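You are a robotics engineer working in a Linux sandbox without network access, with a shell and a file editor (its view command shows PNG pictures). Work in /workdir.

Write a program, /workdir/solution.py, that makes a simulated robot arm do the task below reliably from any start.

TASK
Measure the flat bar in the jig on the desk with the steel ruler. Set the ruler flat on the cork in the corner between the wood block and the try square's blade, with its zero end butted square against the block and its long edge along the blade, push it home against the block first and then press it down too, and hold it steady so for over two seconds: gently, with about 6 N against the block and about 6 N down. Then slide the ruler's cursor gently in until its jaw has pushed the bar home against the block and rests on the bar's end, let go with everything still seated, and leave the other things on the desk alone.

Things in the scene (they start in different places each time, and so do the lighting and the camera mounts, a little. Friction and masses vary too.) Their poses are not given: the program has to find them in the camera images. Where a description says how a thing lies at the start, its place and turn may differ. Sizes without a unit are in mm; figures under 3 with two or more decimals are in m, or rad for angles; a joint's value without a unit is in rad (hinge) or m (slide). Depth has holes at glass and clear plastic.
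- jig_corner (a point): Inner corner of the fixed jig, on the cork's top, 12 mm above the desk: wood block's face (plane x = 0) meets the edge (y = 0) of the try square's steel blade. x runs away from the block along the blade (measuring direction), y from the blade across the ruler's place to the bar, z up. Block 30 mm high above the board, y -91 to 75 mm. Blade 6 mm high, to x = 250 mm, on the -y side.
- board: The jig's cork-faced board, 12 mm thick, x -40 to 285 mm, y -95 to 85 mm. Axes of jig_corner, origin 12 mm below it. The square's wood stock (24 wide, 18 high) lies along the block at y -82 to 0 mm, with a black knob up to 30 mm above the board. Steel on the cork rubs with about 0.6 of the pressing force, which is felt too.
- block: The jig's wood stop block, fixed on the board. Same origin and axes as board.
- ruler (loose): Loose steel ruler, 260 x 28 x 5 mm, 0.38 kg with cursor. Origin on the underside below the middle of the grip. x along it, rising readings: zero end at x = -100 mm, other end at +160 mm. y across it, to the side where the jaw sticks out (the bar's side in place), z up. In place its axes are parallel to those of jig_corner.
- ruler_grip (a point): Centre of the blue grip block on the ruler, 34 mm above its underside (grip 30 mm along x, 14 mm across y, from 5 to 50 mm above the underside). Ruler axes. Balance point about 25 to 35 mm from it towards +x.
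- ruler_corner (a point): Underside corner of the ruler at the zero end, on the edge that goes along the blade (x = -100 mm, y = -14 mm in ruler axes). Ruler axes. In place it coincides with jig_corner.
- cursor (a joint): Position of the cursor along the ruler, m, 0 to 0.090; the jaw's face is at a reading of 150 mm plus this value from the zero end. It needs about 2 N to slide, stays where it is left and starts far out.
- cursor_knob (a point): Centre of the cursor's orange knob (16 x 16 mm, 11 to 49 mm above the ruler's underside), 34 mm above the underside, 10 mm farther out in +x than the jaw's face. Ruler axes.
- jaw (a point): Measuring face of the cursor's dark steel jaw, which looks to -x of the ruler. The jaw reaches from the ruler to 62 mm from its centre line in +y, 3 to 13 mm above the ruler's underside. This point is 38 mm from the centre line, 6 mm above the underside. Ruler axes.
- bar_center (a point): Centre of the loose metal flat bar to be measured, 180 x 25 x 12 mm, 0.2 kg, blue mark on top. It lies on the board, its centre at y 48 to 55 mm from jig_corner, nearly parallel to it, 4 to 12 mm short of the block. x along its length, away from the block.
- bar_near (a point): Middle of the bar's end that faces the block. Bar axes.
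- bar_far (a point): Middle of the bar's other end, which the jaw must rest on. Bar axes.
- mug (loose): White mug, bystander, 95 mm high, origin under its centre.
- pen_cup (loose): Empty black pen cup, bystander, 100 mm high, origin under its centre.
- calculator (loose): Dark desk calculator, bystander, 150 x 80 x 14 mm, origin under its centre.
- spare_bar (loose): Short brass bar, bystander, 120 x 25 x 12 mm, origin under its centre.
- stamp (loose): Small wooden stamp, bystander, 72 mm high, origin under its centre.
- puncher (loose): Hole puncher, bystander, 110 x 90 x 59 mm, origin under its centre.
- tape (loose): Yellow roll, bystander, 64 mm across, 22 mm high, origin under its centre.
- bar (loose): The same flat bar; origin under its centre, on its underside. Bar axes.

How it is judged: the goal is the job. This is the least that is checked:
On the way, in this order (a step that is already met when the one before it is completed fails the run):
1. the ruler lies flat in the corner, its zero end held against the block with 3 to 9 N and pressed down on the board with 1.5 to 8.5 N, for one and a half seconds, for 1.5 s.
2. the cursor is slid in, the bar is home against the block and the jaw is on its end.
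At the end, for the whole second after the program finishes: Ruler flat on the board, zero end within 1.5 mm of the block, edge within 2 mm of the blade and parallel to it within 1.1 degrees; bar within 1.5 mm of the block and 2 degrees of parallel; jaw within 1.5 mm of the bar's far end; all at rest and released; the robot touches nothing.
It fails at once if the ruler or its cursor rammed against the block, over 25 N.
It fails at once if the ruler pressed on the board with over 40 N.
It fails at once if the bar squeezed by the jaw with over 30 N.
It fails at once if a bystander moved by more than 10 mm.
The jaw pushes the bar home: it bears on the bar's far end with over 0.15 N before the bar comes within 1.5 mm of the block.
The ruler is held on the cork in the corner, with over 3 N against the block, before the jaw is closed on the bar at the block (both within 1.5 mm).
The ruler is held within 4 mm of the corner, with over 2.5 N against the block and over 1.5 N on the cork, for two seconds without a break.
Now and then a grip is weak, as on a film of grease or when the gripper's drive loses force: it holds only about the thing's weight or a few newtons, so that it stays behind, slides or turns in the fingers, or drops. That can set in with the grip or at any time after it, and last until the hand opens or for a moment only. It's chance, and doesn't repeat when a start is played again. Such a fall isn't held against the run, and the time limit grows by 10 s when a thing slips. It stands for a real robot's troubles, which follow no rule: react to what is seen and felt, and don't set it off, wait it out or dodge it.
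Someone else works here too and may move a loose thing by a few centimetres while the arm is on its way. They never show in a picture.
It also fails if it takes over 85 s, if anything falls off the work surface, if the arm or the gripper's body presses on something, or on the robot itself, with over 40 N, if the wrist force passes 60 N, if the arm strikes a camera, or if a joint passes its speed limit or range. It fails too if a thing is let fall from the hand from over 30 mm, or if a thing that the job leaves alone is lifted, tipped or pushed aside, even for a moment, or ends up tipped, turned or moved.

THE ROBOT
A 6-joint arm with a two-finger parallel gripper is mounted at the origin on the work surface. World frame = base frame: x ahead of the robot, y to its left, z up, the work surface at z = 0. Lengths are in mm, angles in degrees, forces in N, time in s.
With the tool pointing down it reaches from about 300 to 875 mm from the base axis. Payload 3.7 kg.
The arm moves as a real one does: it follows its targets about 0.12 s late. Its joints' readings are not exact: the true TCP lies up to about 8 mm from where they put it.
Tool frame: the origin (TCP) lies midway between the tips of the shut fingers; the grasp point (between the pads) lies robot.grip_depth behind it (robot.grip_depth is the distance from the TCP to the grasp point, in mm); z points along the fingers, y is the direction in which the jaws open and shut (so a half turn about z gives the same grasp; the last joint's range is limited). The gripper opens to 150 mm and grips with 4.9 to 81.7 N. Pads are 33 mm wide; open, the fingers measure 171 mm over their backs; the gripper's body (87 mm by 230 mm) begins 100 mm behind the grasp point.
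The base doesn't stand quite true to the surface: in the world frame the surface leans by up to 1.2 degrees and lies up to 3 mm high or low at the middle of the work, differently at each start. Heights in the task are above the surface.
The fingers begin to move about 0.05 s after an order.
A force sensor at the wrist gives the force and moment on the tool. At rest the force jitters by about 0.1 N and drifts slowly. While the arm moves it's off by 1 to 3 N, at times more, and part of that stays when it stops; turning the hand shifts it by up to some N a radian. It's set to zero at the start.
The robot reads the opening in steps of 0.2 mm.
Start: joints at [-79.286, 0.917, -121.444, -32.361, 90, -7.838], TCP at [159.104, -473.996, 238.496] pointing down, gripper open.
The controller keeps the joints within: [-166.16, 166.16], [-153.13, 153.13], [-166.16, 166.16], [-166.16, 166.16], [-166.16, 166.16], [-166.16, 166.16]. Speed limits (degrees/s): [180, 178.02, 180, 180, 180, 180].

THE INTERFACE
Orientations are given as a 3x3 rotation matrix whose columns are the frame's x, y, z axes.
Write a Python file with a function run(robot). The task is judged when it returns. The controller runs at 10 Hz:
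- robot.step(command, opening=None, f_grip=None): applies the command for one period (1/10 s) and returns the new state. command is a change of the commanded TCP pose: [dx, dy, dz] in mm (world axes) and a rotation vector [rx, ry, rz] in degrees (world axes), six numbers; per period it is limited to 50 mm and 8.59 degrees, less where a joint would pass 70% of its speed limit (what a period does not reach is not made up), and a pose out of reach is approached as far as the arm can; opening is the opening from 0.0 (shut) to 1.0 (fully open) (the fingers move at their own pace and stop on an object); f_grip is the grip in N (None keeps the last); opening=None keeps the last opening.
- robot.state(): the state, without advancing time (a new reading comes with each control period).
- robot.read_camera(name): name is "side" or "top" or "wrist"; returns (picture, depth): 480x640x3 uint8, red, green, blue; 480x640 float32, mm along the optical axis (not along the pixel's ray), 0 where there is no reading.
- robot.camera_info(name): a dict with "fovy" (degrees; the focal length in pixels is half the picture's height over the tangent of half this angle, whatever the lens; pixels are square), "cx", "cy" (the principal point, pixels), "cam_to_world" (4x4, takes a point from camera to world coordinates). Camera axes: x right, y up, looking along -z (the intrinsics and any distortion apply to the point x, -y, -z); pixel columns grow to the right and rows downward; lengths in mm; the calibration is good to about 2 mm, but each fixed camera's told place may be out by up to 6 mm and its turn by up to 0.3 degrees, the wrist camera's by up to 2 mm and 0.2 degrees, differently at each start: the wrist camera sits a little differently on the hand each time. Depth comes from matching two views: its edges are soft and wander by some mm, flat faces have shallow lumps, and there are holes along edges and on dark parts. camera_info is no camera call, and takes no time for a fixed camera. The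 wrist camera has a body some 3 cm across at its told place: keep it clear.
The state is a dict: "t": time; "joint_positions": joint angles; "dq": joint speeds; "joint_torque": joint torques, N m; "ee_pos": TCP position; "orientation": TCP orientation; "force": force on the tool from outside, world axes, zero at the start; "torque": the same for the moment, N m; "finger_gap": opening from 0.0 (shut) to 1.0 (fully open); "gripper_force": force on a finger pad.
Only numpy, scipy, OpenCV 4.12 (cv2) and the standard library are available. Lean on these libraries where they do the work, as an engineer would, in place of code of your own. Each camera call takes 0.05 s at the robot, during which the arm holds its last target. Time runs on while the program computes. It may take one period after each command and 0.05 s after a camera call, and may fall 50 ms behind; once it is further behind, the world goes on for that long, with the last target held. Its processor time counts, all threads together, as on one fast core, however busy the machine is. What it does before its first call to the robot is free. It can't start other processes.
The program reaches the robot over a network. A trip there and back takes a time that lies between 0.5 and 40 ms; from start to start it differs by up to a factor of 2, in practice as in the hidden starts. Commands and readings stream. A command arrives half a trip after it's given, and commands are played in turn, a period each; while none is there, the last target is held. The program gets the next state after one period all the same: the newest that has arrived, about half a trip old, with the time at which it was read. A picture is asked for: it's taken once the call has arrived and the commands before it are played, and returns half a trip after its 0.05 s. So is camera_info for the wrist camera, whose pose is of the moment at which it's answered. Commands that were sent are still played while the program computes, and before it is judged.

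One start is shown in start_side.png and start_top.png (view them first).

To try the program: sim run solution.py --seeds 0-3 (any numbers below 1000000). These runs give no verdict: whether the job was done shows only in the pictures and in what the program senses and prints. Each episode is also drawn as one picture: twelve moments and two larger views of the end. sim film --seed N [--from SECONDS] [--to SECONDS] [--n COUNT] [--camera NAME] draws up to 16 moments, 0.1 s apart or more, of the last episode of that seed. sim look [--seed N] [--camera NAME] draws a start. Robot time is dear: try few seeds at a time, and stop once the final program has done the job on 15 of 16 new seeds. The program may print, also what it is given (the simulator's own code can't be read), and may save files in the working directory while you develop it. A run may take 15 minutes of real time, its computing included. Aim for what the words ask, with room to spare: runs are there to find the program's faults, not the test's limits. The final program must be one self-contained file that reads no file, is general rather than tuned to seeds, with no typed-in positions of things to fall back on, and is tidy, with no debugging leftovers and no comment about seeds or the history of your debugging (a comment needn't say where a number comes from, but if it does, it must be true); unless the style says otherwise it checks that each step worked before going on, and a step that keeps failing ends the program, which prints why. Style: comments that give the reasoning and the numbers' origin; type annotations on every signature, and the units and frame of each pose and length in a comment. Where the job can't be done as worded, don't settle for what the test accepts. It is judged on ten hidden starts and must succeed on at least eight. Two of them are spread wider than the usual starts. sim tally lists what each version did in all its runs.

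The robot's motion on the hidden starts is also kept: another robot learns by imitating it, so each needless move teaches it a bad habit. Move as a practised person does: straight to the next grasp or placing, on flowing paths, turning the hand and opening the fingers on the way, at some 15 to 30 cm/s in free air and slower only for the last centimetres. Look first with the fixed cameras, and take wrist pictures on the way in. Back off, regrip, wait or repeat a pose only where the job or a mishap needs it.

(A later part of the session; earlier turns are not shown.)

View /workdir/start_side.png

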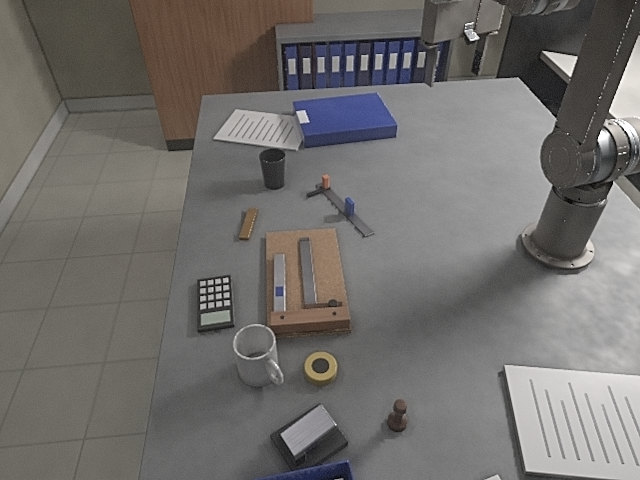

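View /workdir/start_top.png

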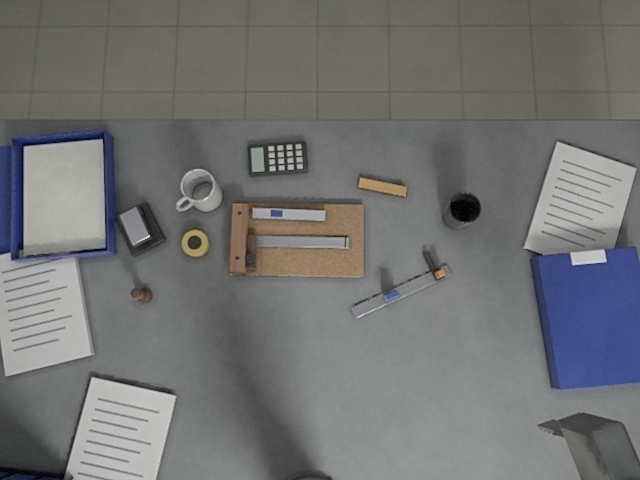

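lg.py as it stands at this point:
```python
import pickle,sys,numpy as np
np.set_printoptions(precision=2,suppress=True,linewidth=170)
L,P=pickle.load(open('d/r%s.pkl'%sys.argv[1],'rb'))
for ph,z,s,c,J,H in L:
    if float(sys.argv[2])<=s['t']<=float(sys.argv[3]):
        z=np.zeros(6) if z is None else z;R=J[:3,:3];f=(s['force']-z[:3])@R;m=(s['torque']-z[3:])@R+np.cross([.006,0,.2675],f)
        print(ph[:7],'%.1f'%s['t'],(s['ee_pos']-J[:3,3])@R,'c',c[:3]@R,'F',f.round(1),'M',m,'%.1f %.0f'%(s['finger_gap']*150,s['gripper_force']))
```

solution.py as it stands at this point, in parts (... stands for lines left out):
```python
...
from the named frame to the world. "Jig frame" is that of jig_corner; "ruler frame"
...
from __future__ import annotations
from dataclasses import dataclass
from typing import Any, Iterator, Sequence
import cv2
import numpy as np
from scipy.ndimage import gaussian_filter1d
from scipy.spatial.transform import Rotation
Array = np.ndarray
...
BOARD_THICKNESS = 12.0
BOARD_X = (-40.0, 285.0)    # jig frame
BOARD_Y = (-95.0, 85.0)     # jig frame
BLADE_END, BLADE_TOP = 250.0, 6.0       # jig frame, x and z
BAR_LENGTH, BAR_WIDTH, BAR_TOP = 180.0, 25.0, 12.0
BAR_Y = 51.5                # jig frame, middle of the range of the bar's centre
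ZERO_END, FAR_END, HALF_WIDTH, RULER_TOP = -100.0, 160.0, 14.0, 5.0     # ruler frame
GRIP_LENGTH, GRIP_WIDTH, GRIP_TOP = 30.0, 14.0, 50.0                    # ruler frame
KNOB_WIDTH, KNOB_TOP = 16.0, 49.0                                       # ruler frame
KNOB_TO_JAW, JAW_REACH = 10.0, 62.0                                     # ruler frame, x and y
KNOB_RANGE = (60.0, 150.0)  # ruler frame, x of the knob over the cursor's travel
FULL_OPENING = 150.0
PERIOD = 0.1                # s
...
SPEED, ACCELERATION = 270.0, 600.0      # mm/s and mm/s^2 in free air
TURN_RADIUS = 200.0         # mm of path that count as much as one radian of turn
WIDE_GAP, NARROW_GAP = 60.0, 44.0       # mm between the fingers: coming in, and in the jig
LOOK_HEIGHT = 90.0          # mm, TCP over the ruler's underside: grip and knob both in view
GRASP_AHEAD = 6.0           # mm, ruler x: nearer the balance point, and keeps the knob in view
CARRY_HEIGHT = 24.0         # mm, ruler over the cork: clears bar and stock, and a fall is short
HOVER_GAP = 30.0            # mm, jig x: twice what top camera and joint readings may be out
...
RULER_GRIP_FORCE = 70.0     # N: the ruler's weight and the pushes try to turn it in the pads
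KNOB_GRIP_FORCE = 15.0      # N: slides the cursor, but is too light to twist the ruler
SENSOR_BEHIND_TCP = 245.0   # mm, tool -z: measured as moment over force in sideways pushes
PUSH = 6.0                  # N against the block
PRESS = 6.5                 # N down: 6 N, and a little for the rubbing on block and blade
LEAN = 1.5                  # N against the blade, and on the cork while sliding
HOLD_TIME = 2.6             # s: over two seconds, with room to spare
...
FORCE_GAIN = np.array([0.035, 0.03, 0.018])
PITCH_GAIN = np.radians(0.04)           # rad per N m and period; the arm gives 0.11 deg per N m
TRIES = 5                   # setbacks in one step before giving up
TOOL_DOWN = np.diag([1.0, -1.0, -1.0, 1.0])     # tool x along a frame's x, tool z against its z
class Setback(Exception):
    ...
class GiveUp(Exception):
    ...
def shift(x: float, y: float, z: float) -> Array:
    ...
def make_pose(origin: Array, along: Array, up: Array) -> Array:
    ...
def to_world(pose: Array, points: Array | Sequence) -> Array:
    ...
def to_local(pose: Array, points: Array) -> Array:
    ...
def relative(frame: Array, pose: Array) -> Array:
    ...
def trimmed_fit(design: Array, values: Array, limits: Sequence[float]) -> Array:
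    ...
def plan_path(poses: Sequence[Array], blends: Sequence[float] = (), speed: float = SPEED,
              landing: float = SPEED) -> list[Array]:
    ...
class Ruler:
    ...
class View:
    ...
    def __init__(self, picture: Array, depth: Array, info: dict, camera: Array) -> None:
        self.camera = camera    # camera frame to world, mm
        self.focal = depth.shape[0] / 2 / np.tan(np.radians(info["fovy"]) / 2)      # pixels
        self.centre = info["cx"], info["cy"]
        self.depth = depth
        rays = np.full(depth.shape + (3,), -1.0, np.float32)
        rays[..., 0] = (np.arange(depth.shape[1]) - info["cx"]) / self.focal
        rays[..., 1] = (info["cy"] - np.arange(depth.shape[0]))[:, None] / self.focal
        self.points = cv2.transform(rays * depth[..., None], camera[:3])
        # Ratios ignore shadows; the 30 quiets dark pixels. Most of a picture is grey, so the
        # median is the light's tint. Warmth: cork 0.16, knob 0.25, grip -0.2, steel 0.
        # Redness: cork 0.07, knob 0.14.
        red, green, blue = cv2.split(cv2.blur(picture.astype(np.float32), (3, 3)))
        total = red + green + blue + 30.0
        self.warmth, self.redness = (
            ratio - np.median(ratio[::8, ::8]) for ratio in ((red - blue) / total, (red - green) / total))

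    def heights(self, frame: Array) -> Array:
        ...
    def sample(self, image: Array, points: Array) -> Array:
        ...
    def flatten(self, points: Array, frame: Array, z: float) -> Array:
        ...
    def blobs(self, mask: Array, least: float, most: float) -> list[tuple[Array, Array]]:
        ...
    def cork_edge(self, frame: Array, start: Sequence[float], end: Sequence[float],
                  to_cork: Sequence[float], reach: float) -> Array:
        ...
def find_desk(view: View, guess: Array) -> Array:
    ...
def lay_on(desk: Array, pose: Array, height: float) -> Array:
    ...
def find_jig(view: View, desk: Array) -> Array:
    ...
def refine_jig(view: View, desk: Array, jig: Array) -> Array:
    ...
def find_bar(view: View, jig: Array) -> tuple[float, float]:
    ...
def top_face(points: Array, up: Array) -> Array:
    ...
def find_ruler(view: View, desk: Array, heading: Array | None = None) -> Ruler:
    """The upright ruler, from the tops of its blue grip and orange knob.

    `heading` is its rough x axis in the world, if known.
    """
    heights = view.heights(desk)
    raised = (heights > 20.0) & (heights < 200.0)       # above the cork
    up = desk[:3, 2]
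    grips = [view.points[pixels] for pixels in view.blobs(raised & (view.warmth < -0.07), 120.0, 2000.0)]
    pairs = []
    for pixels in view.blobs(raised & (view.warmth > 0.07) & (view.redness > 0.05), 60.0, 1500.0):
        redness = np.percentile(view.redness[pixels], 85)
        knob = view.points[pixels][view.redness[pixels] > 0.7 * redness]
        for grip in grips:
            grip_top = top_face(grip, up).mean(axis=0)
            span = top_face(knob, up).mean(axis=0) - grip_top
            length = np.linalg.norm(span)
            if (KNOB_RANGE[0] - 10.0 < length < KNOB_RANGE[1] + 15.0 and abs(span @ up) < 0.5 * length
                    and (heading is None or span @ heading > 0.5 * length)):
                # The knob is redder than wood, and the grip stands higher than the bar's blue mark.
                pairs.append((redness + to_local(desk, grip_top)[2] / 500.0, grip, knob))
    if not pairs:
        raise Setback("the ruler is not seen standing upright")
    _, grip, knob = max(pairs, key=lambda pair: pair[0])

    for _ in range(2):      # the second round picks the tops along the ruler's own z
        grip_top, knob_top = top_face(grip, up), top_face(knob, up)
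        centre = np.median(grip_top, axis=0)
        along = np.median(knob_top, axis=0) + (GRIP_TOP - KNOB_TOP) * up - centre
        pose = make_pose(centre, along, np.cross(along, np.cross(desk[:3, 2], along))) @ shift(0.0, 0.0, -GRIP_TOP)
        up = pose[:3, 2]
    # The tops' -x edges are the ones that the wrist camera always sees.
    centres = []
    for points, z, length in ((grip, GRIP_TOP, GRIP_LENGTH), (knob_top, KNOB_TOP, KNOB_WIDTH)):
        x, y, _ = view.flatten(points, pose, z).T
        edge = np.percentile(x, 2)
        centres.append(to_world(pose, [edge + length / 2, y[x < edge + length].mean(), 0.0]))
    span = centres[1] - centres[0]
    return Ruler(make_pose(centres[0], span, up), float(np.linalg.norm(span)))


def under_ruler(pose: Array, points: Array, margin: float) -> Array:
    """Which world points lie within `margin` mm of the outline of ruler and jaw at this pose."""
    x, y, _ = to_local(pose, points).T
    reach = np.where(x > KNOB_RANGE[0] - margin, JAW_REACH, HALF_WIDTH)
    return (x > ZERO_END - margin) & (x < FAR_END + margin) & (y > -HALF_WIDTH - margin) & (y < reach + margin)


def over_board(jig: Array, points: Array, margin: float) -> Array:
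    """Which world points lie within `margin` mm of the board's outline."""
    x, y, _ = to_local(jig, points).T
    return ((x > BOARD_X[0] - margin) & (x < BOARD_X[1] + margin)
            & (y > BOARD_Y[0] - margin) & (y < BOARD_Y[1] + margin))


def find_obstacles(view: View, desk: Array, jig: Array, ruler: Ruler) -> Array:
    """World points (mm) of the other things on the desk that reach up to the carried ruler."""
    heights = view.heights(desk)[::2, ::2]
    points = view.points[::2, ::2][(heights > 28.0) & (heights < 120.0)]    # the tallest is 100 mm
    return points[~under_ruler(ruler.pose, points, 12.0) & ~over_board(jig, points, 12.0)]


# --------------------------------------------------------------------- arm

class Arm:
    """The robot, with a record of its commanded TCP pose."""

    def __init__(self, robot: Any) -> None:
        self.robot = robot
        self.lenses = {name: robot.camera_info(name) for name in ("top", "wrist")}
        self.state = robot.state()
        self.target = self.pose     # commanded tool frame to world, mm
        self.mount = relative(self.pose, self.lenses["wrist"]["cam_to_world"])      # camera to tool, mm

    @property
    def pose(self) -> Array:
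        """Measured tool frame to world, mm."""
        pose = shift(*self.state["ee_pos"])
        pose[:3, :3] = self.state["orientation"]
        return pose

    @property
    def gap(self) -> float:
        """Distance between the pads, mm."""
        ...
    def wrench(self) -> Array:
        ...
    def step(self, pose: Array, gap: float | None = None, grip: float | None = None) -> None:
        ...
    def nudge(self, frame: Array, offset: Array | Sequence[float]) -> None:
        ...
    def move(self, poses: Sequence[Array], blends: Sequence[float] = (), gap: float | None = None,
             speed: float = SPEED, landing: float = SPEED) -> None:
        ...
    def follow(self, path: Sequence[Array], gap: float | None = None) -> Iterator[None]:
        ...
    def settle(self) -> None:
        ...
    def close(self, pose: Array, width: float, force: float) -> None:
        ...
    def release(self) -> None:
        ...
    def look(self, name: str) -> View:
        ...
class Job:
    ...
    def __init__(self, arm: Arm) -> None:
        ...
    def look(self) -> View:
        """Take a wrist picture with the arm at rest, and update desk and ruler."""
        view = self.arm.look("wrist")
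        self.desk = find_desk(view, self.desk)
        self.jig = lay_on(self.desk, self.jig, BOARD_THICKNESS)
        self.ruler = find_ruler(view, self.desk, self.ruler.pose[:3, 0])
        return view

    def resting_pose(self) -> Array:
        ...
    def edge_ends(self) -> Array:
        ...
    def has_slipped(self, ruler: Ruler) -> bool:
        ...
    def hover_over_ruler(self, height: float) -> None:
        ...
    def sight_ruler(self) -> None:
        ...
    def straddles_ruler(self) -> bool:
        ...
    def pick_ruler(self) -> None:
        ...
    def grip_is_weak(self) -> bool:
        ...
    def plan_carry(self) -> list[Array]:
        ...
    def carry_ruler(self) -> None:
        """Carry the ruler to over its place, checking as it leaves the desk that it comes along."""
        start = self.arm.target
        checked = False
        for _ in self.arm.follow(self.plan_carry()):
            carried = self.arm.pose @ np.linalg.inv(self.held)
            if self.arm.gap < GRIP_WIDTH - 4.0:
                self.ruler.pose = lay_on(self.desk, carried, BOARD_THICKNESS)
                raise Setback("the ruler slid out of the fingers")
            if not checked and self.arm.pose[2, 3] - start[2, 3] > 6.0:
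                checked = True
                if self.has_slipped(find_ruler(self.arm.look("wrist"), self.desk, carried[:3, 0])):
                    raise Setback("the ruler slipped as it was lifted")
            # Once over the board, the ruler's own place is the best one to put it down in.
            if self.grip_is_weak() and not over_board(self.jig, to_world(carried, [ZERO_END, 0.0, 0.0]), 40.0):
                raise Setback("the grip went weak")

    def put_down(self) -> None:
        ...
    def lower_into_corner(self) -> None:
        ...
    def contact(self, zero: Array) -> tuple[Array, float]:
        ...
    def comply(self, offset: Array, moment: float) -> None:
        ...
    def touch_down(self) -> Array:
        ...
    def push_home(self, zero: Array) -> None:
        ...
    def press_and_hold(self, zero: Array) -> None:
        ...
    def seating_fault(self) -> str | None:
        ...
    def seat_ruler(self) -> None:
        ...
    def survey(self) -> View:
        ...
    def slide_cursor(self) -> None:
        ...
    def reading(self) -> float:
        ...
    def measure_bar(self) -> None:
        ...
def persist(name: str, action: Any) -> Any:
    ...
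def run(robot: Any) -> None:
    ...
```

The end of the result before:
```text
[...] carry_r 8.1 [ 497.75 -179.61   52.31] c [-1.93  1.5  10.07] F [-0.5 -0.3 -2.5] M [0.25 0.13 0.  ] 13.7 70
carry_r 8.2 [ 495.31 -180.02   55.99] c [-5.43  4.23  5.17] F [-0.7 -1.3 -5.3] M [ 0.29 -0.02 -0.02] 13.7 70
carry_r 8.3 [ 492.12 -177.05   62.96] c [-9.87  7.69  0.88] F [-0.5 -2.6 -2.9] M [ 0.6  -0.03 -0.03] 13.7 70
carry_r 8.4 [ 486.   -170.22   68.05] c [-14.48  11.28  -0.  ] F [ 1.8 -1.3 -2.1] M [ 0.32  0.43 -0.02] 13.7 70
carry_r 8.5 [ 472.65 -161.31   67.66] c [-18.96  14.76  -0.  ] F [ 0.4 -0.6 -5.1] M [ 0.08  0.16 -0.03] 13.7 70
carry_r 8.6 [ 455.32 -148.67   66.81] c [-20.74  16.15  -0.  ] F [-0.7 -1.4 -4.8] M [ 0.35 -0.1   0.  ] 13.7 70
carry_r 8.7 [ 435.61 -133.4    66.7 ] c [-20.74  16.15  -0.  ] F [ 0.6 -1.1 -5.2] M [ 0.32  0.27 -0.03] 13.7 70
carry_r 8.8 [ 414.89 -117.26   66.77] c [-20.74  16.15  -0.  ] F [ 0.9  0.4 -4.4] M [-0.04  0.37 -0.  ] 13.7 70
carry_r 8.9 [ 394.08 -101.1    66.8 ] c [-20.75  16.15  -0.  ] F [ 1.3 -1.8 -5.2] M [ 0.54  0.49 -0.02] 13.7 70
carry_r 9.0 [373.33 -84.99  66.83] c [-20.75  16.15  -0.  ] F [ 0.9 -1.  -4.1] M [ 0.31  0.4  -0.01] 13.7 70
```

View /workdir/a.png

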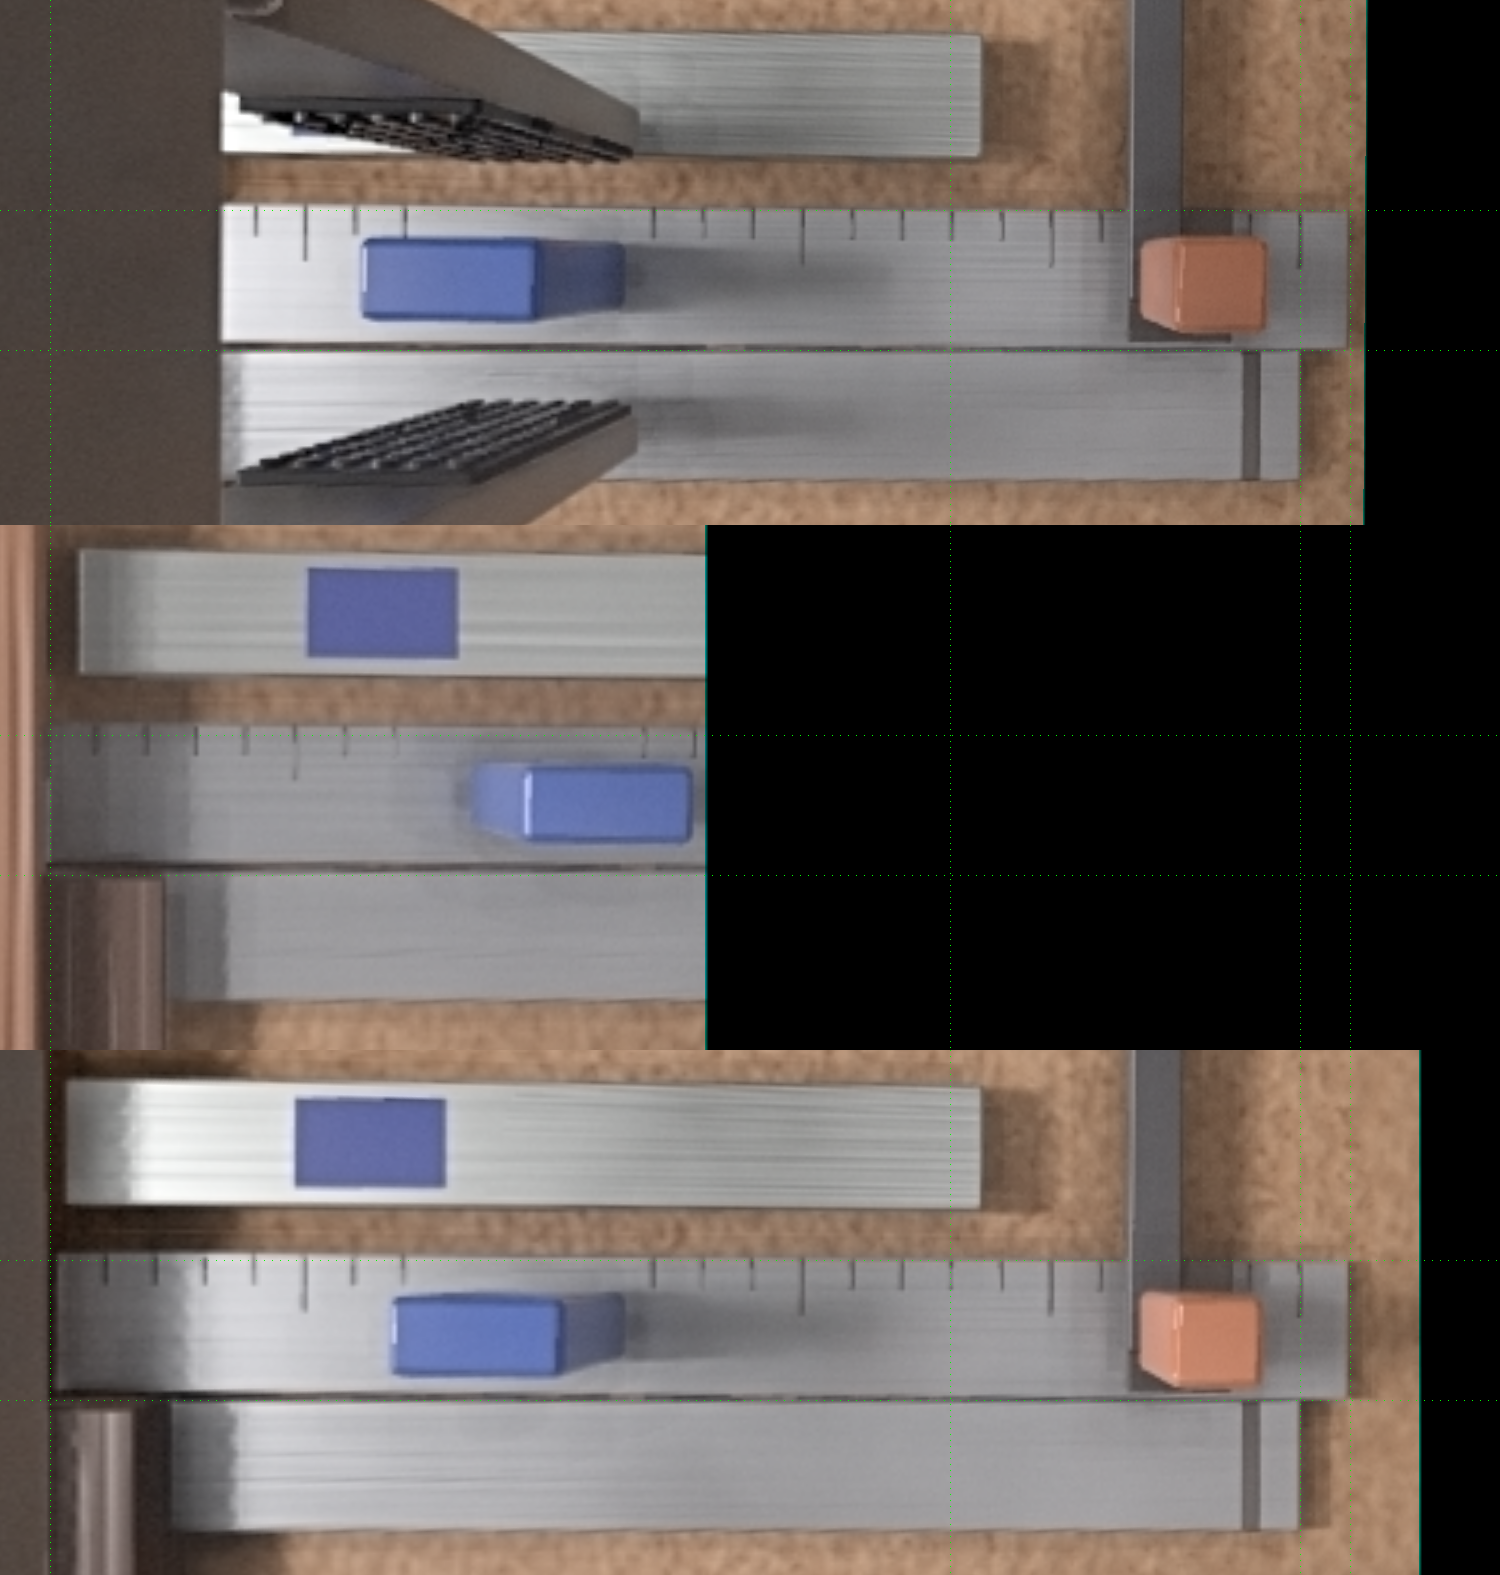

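```bash
cd /workdir; cat > p1.py <<'E'
s=open('solution.py').read()
def rep(a,b):
    global s
    assert s.count(a)==1,(s.count(a),a); s=s.replace(a,b)
def between(a,b,new):
    global s
    i=s.index(a);j=s.index(b,i);s=s[:i]+new+s[j:]
E
cat p1.py - > p2.py <<'E'
rep('''        total = red + green + blue + 30.0
''','''        self.brightness = total = red + green + blue + 30.0
''')
between('    for _ in range(2):      # the second round','def under_ruler','''    for _ in range(2):      # the second round picks the tops along the ruler's own z
        centre = np.median(top_face(grip, up), axis=0)
        along = np.median(top_face(knob, up), axis=0) + (GRIP_TOP - KNOB_TOP) * up - centre
        pose = make_pose(centre, along, np.cross(along, np.cross(desk[:3, 2], along))) @ shift(0.0, 0.0, -GRIP_TOP)
        up = pose[:3, 2]
    # Counted from the knob's near edge, because the picture's border may cut off the rest.
    return Ruler(pose, np.percentile(to_local(pose, top_face(knob, up))[:, 0], 4) + KNOB_WIDTH / 2)


def outline_offset(view: View, colour: Array, pose: Array, middle: Array, outward: Array) -> float:
    """How far (mm) a coloured top face reaches past the edge expected at `middle`; NaN if unclear.

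    `middle` (mm) and the unit vector `outward` are in the ruler frame given by `pose`.
    """
    offsets = np.arange(-7.0, 7.0, 0.1)
    across = np.linspace(-4.0, 4.0, 9)[:, None, None] * np.cross(outward, [0.0, 0.0, 1.0])
    profile = view.sample(colour, to_world(pose, middle + across + offsets[:, None] * outward))
    profile = profile[np.isfinite(profile).all(axis=1)]
    if len(profile) == 0:
        return np.nan
    fall = -gaussian_filter1d(profile.mean(axis=0), 7.0, order=1)
    return offsets[fall.argmax()] if fall.sum() > 8.0 else np.nan      # in grey levels


def refine_ruler(view: View, ruler: Ruler) -> Ruler:
    """The ruler from close by: height and pitch from the steel's depth, the rest from colour outlines.

    Depth is no use at the grip itself, where it blends with that of the fingers.
    """
    x, y = np.meshgrid(np.r_[-90.0:-55.0, 34.0:ruler.knob - 24.0, ruler.knob - 4.0:ruler.knob + 4.0:0.3],
                       np.arange(-4.0, 5.0))
    z = np.where(x > ruler.knob - KNOB_WIDTH, KNOB_TOP, RULER_TOP)
    error = view.sample(view.heights(ruler.pose), to_world(ruler.pose, np.stack([x, y, z], axis=-1))) - z
    seen = np.abs(error) < 10.0
    if seen.sum() < 100:
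        raise Setback("the ruler's steel is not seen under its grip")
    rise, slope = trimmed_fit(np.c_[np.ones(seen.sum()), x[seen]], error[seen], (4.0, 2.0, 1.2))
    pose = ruler.pose @ make_pose(np.array([0.0, 0.0, rise]), np.array([1.0, 0.0, slope]), np.array([-slope, 0.0, 1.0]))

    ahead, left, _ = np.eye(3)
    centres = []
    for ratio, top, length, width in ((-view.warmth, [0.0, 0.0, GRIP_TOP], GRIP_LENGTH, GRIP_WIDTH),
                                      (view.redness, [ruler.knob, 0.0, KNOB_TOP], KNOB_WIDTH, KNOB_WIDTH)):
        colour = ratio * view.brightness    # zero on any grey, so a dark background does not shift an edge
        # Only the end that faces away from the camera is an outline; the other runs into the block's side.
        away = ahead * np.sign(top[0] - to_local(pose, view.camera[:3, 3])[0])
        top = top + away * np.nan_to_num(outline_offset(view, colour, pose, top + away * length / 2, away))
        sides = [outline_offset(view, colour, pose, top + side * width / 2, side) for side in (left, -left)]
        centres.append(to_world(pose, [top[0], np.nan_to_num(sides[0] - sides[1]) / 2, 0.0]))
    span = centres[1] - centres[0]
    return Ruler(make_pose(centres[0], span, pose[:3, 2]), float(np.linalg.norm(span)))


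''')
rep('self.ruler = find_ruler(view, self.desk, self.ruler.pose[:3, 0])','self.ruler = refine_ruler(view, find_ruler(view, self.desk, self.arm.pose[:3, 0]))')
rep('''                if self.has_slipped(find_ruler(self.arm.look("wrist"), self.desk, carried[:3, 0])):''','''                view = self.arm.look("wrist")   # ruler and camera move as one: no need to stop
                if self.has_slipped(refine_ruler(view, find_ruler(view, self.desk, carried[:3, 0]))):''')
open('solution.py','w').write(s)
E
python3 p2.py; cat > off.py <<'E'
import pickle,sys,time
from solution import *
np.set_printoptions(precision=2,suppress=True,linewidth=170);cv2.setNumThreads(1)
for k in sys.argv[1:]:
    L,P=pickle.load(open('d/r%s.pkl'%k,'rb'));print(k)
    for ph,t,a,dj in P[1:]:
        if not dj: continue
        d,j=dj;t0=time.time();v=View(*a)
        s=[x[2] for x in L if x[2]['t']<t-.01][-1];T=shift(*s['ee_pos']);T[:3,:3]=s['orientation']
        try:
            d=find_desk(v,d);r=refine_ruler(v,find_ruler(v,d,T[:3,0]));h=relative(T@TOOL_DOWN,r.pose)
            print(ph[:6],'%.1f'%t,'gap %.0f'%(s['finger_gap']*150),'tool',h[:3,3],57.3*h[1:3,0],'knob %.1f'%r.knob,end=' ')
            if ph[:4] not in('pick','carr'):
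                j=refine_jig(v,d,j);h=relative(j,r.pose);print('jig',h[:3,3],57.3*h[1:3,0],end='')
            print(' %.0fms'%(1e3*(time.time()-t0)))
        except Setback as e: print(e)
E
python3 off.py 385525 387523 373535; python3 lg.py 373535 45.3 47.5;python3 lg.py 373535 53.2 54
```

```text
385525
pick_r 3.0 gap 60 tool [ -5.83   0.49 -82.76] [ 0.   -0.09] knob 139.0  19ms
carry_ 4.7 gap 14 tool [ -7.05   1.02 -21.69] [-0.11 -0.11] knob 140.2  14ms
lower_ 6.3 gap 14 tool [ -7.08   1.05 -21.75] [-0.16 -0.09] knob 140.2 jig [122.99  15.38  22.86] [0.25 0.07] 18ms
seat_r 14.7 gap 44 tool [ -5.3    1.87 -21.29] [-0.04  0.33] knob 140.2 jig [101.2   14.97  -0.02] [-0.59 -0.05] 16ms
pick_r 14.9 gap 44 tool [ -5.51   1.77 -21.28] [-0.03  0.35] knob 140.3  13ms
lower_ 15.7 gap 14 tool [ -7.96   1.11 -21.53] [-0.1  -0.18] knob 140.0 jig [101.44  15.61   0.17] [-0.47 -0.08] 16ms
seat_r 23.7 gap 44 tool [ -6.44   1.82 -21.16] [-0.08  0.15] knob 140.4 jig [101.11  15.02   0.01] [-0.61 -0.04] 16ms
pick_r 23.8 gap 44 tool [ -6.59   1.7  -21.15] [-0.03  0.18] knob 140.5  12ms
lower_ 24.6 gap 14 tool [ -7.51   1.05 -21.6 ] [-0.08 -0.18] knob 140.0 jig [101.23  15.89   0.13] [-0.49 -0.08] 16ms
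seat_r 32.7 gap 44 tool [ -5.81   1.81 -21.24] [-0.08  0.2 ] knob 140.2 jig [101.2   14.39  -0.03] [-0.37 -0.02] 15ms
pick_r 32.9 gap 44 tool [ -5.86   1.85 -21.26] [-0.07  0.24] knob 140.2  11ms
lower_ 33.7 gap 14 tool [ -7.47   1.02 -21.99] [-0.08 -0.09] knob 140.3 jig [101.36  15.31   0.11] [-0.27 -0.07] 15ms
seat_r 41.6 gap 44 tool [ -5.93   1.87 -21.52] [-0.13  0.24] knob 140.3 jig [101.18  14.68  -0.03] [-0.47 -0.04] 15ms
pick_r 41.8 gap 44 tool [ -5.85   1.8  -21.54] [-0.07  0.31] knob 140.2  12ms
lower_ 42.6 gap 14 tool [ -7.6    1.08 -21.81] [-0.03 -0.09] knob 140.2 jig [101.3   15.02   0.05] [-0.3  -0.03] 15ms
seat_r 50.6 gap 44 tool [ -6.04   1.75 -21.38] [-0.05  0.27] knob 140.4 jig [101.14  14.66  -0.05] [-0.43 -0.02] 15ms
the ruler is not seen standing upright
 53.4 gap 150 tool [ -0.01  -5.87 -65.53] [-0.27  0.01] knob 138.8 jig [101.11  14.2   -0.02] [-0.21  0.04] 18ms
387523
pick_r 2.4 gap 60 tool [ 10.19   9.13 -79.67] [0.63 0.29] knob 122.4  17ms
carry_ 4.2 gap 14 tool [ -6.8    2.66 -22.  ] [ 0.02 -0.13] knob 122.1  13ms
pick_r 6.8 gap 44 tool [ -7.24   2.64 -23.4 ] [ 0.1  -0.21] knob 122.1  13ms
carry_ 8.0 gap 14 tool [ -6.85   3.22 -21.58] [-0.24 -0.14] knob 122.1  15ms
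lower_ 10.5 gap 14 tool [ -6.98   3.18 -21.54] [-0.17 -0.15] knob 122.2 jig [117.31   8.63  23.11] [0.04 0.03] 15ms
seat_r 18.5 gap 44 tool [ -4.83   3.72 -20.55] [-0.3   0.17] knob 121.9 jig [102.04  15.05  -0.07] [-0.42 -0.13] 18ms
pick_r 18.7 gap 44 tool [ -5.1    4.03 -20.29] [-0.31  0.18] knob 122.1  11ms
lower_ 19.6 gap 14 tool [ -7.3    3.1  -21.26] [ 0.13 -0.16] knob 122.1 jig [101.98  15.37   0.01] [-0.41 -0.16] 16ms
seat_r 30.8 gap 44 tool [ -5.57   3.95 -19.81] [-0.12  0.22] knob 122.3 jig [101.77  15.75  -0.08] [-0.63 -0.08] 16ms
pick_r 31.0 gap 44 tool [ -5.38   4.13 -19.63] [-0.12  0.22] knob 122.1  13ms
lower_ 31.9 gap 14 tool [ -7.98   3.05 -21.31] [ 0.05 -0.27] knob 122.3 jig [101.66  16.29   0.29] [-0.56 -0.23] 14ms
pick_r 32.9 gap 44 tool [ -7.45   2.42 -22.93] [ 0.08 -0.13] knob 122.1  11ms
lower_ 33.6 gap 14 tool [ -6.66   3.05 -21.19] [ 0.02 -0.09] knob 122.2 jig [101.84  17.78  -0.08] [-0.11 -0.13] 14ms
seat_r 41.0 gap 44 tool [ -4.72   3.76 -20.29] [-0.01  0.12] knob 122.0 jig [101.96  15.11   0.03] [-0.38 -0.18] 15ms
the ruler is not seen standing upright
 44.0 gap 150 tool [  0.34  -5.09 -65.6 ] [-0.45 -0.09] knob 122.4 jig [101.63  15.22  -0.23] [-0.44 -0.05] 15ms
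373535
pick_r 2.7 gap 60 tool [ -0.28  17.07 -91.  ] [-0.82  0.01] knob 126.1  11ms
carry_ 4.4 gap 14 tool [ -6.62   1.31 -21.5 ] [-0.08 -0.05] knob 125.8  11ms
lower_ 6.4 gap 14 tool [ -6.59   1.38 -21.45] [-0.08 -0.06] knob 125.9 jig [125.71  14.98  22.37] [-0.12  0.18] 15ms
seat_r 15.3 gap 44 tool [ -4.7    1.92 -20.89] [-0.12  0.44] knob 125.7 jig [101.69  14.78  -0.26] [-0.55  0.07] 14ms
pick_r 15.5 gap 44 tool [ -4.83   1.94 -20.87] [-0.12  0.39] knob 125.7  11ms
lower_ 16.3 gap 14 tool [ -8.14   1.43 -21.3 ] [-0.18 -0.16] knob 126.1 jig [101.43  15.66  -0.07] [-0.63 -0.05] 14ms
seat_r 25.1 gap 44 tool [ -6.15   1.98 -20.64] [-0.13  0.3 ] knob 125.7 jig [101.6   14.43  -0.22] [-0.4   0.07] 15ms
pick_r 25.3 gap 44 tool [ -6.08   2.06 -20.58] [-0.16  0.27] knob 125.6  11ms
lower_ 26.1 gap 14 tool [ -7.99   1.32 -21.74] [-0.18 -0.06] knob 126.1 jig [101.49  15.27  -0.18] [-0.49  0.02] 15ms
seat_r 34.8 gap 44 tool [ -6.05   1.97 -21.08] [-0.2   0.26] knob 125.7 jig [101.69  14.63  -0.24] [-0.48  0.05] 15ms
pick_r 34.9 gap 44 tool [ -6.07   1.98 -21.07] [-0.18  0.24] knob 125.7  11ms
lower_ 35.7 gap 14 tool [ -8.33   1.4  -21.48] [-0.19 -0.09] knob 126.0 jig [101.53  15.51  -0.08] [-0.55  0.02] 15ms
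seat_r 44.4 gap 44 tool [ -6.44   1.96 -20.78] [-0.17  0.29] knob 125.7 jig [101.54  14.44  -0.13] [-0.37  0.  ] 15ms
pick_r 44.6 gap 44 tool [ -6.52   1.88 -20.84] [-0.12  0.32] knob 125.7  11ms
lower_ 45.4 gap 14 tool [ -8.39   1.39 -21.43] [-0.2 -0.1] knob 126.0 jig [101.3   15.09  -0.14] [-0.43  0.05] 15ms
seat_r 54.0 gap 44 tool [ -5.77   1.91 -20.98] [-0.3   0.36] knob 125.7 jig [101.7   14.59  -0.16] [-0.45  0.01] 14ms
the ruler is not seen standing upright
 56.8 gap 150 tool [  0.29  -5.84 -65.52] [-0.36  0.01] knob 125.8 jig [101.55  14.59  -0.21] [-0.36  0.02] 15ms
lower_i 45.5 [109.63  13.55  21.38] c [0.24 0.99 1.86] F [ 1.6 -0.6 -4.2] M [ 0.23  0.25 -0.01] 13.7 70
lower_i 45.6 [109.58  13.72  22.23] c [0.55 0.94 1.77] F [ 2.6 -0.5 -4.2] M [0.08 0.32 0.04] 13.7 70
touch_d 45.7 [109.55  14.77  24.22] c [-0.   0.  -0.3] F [ 3.5 -0.8 -4.2] M [0.15 0.38 0.06] 13.7 70
touch_d 45.8 [109.58  15.81  25.51] c [-0.   0.  -0.3] F [ 3.  -0.8 -3.7] M [0.14 0.34 0.07] 13.7 70
touch_d 45.9 [109.6   15.88  25.53] c [-0.   0.  -0.3] F [ 2.5 -0.5 -4.1] M [0.07 0.29 0.04] 13.7 70
touch_d 46.0 [109.62  15.9   25.53] c [-0.   0.  -0.3] F [ 2.2 -0.7 -4. ] M [0.12 0.27 0.04] 13.7 70
touch_d 46.1 [109.65  15.89  25.23] c [-0.   0.  -0.3] F [ 2.  -0.4 -3.6] M [0.09 0.32 0.04] 13.7 70
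touch_d 46.2 [109.66  15.99  24.76] c [-0.   0.  -0.3] F [ 1.7 -0.2 -3.4] M [0.04 0.32 0.01] 13.7 70
touch_d 46.3 [109.67  16.02  24.25] c [-0.   0.  -0.2] F [-0.6  0.2 -0. ] M [-0.    0.09 -0.02] 13.7 70
touch_d 46.4 [109.68  16.05  23.89] c [-0.   0.  -0.2] F [-0.8  0.2  0.1] M [-0.    0.05 -0.03] 13.7 70
touch_d 46.5 [109.68  16.11  23.67] c [-0.   0.  -0.2] F [-0.7  0.2  0.3] M [-0.01  0.1  -0.02] 13.7 70
touch_d 46.6 [109.68  16.16  23.47] c [-0.   0.  -0.2] F [-0.9  0.5 -0.2] M [-0.09  0.08 -0.03] 13.7 70
touch_d 46.7 [109.68  16.21  23.29] c [-0.   0.  -0.2] F [-1.   0.2 -0.2] M [-0.01  0.06 -0.02] 13.7 70
touch_d 46.8 [109.68  16.25  23.11] c [-0.   0.  -0.2] F [-1.1  0.1  0.1] M [ 0.02 -0.   -0.02] 13.7 70
touch_d 46.9 [109.7   16.17  22.86] c [-0.   0.  -0.2] F [-1.2  0.2 -0.1] M [-0.02  0.09 -0.05] 13.7 70
touch_d 47.0 [109.74  16.04  22.56] c [-0.   0.  -0.2] F [-1.7  0.3 -0.2] M [-0.03 -0.02 -0.02] 13.7 70
touch_d 47.1 [109.76  15.98  22.32] c [-0.   0.  -0.2] F [-1.6  0.1 -0.2] M [ 0.02  0.01 -0.04] 13.7 70
touch_d 47.2 [109.78  15.95  22.1 ] c [-0.   0.  -0.2] F [-1.7  0.2 -0.5] M [-0.01 -0.01 -0.03] 13.7 70
touch_d 47.3 [109.78  15.93  21.89] c [-0.   0.  -0.2] F [-1.4  0.3 -0.1] M [-0.02  0.06 -0.04] 13.7 70
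touch_d 47.4 [109.84  15.94  21.68] c [-0.   0.  -0.2] F [-1.5  0.2  0.1] M [ 0.    0.06 -0.03] 13.7 70
touch_d 47.5 [109.87  15.96  21.5 ] c [-0.   0.  -0.2] F [-1.6  0.1  0.4] M [ 0.    0.   -0.02] 13.7 70
press_a 53.3 [109.52  13.44  21.22] c [ 0.    0.   -0.01] F [6.  1.3 5.7] M [ 0.05 -0.03 -0.14] 13.7 70
press_a 53.4 [109.52  13.45  21.22] c [-0.   -0.   -0.01] F [5.9 1.3 6.2] M [ 0.04 -0.05 -0.15] 13.7 70
press_a 53.5 [109.51  13.44  21.22] c [-0.   -0.01 -0.01] F [6.2 1.1 6.1] M [ 0.04  0.04 -0.15] 13.7 70
seat_ru 53.6 [109.19  13.36  21.21] c [0. 0. 0.] F [-2.7  0.4  3.6] M [-0.04 -0.26 -0.04] 14.3 0
seat_ru 53.7 [107.53  12.69  20.97] c [0. 0. 0.] F [-1.9  0.2  4. ] M [-0.01 -0.21 -0.03] 27.4 0
seat_ru 53.8 [107.55  12.64  20.82] c [0. 0. 0.] F [-2.   0.1  3.5] M [ 0.02 -0.22 -0.01] 41.1 0
seat_ru 53.9 [107.56  12.61  20.77] c [0. 0. 0.] F [-1.8  0.2  3.6] M [-0.01 -0.18 -0.04] 43.7 0
```

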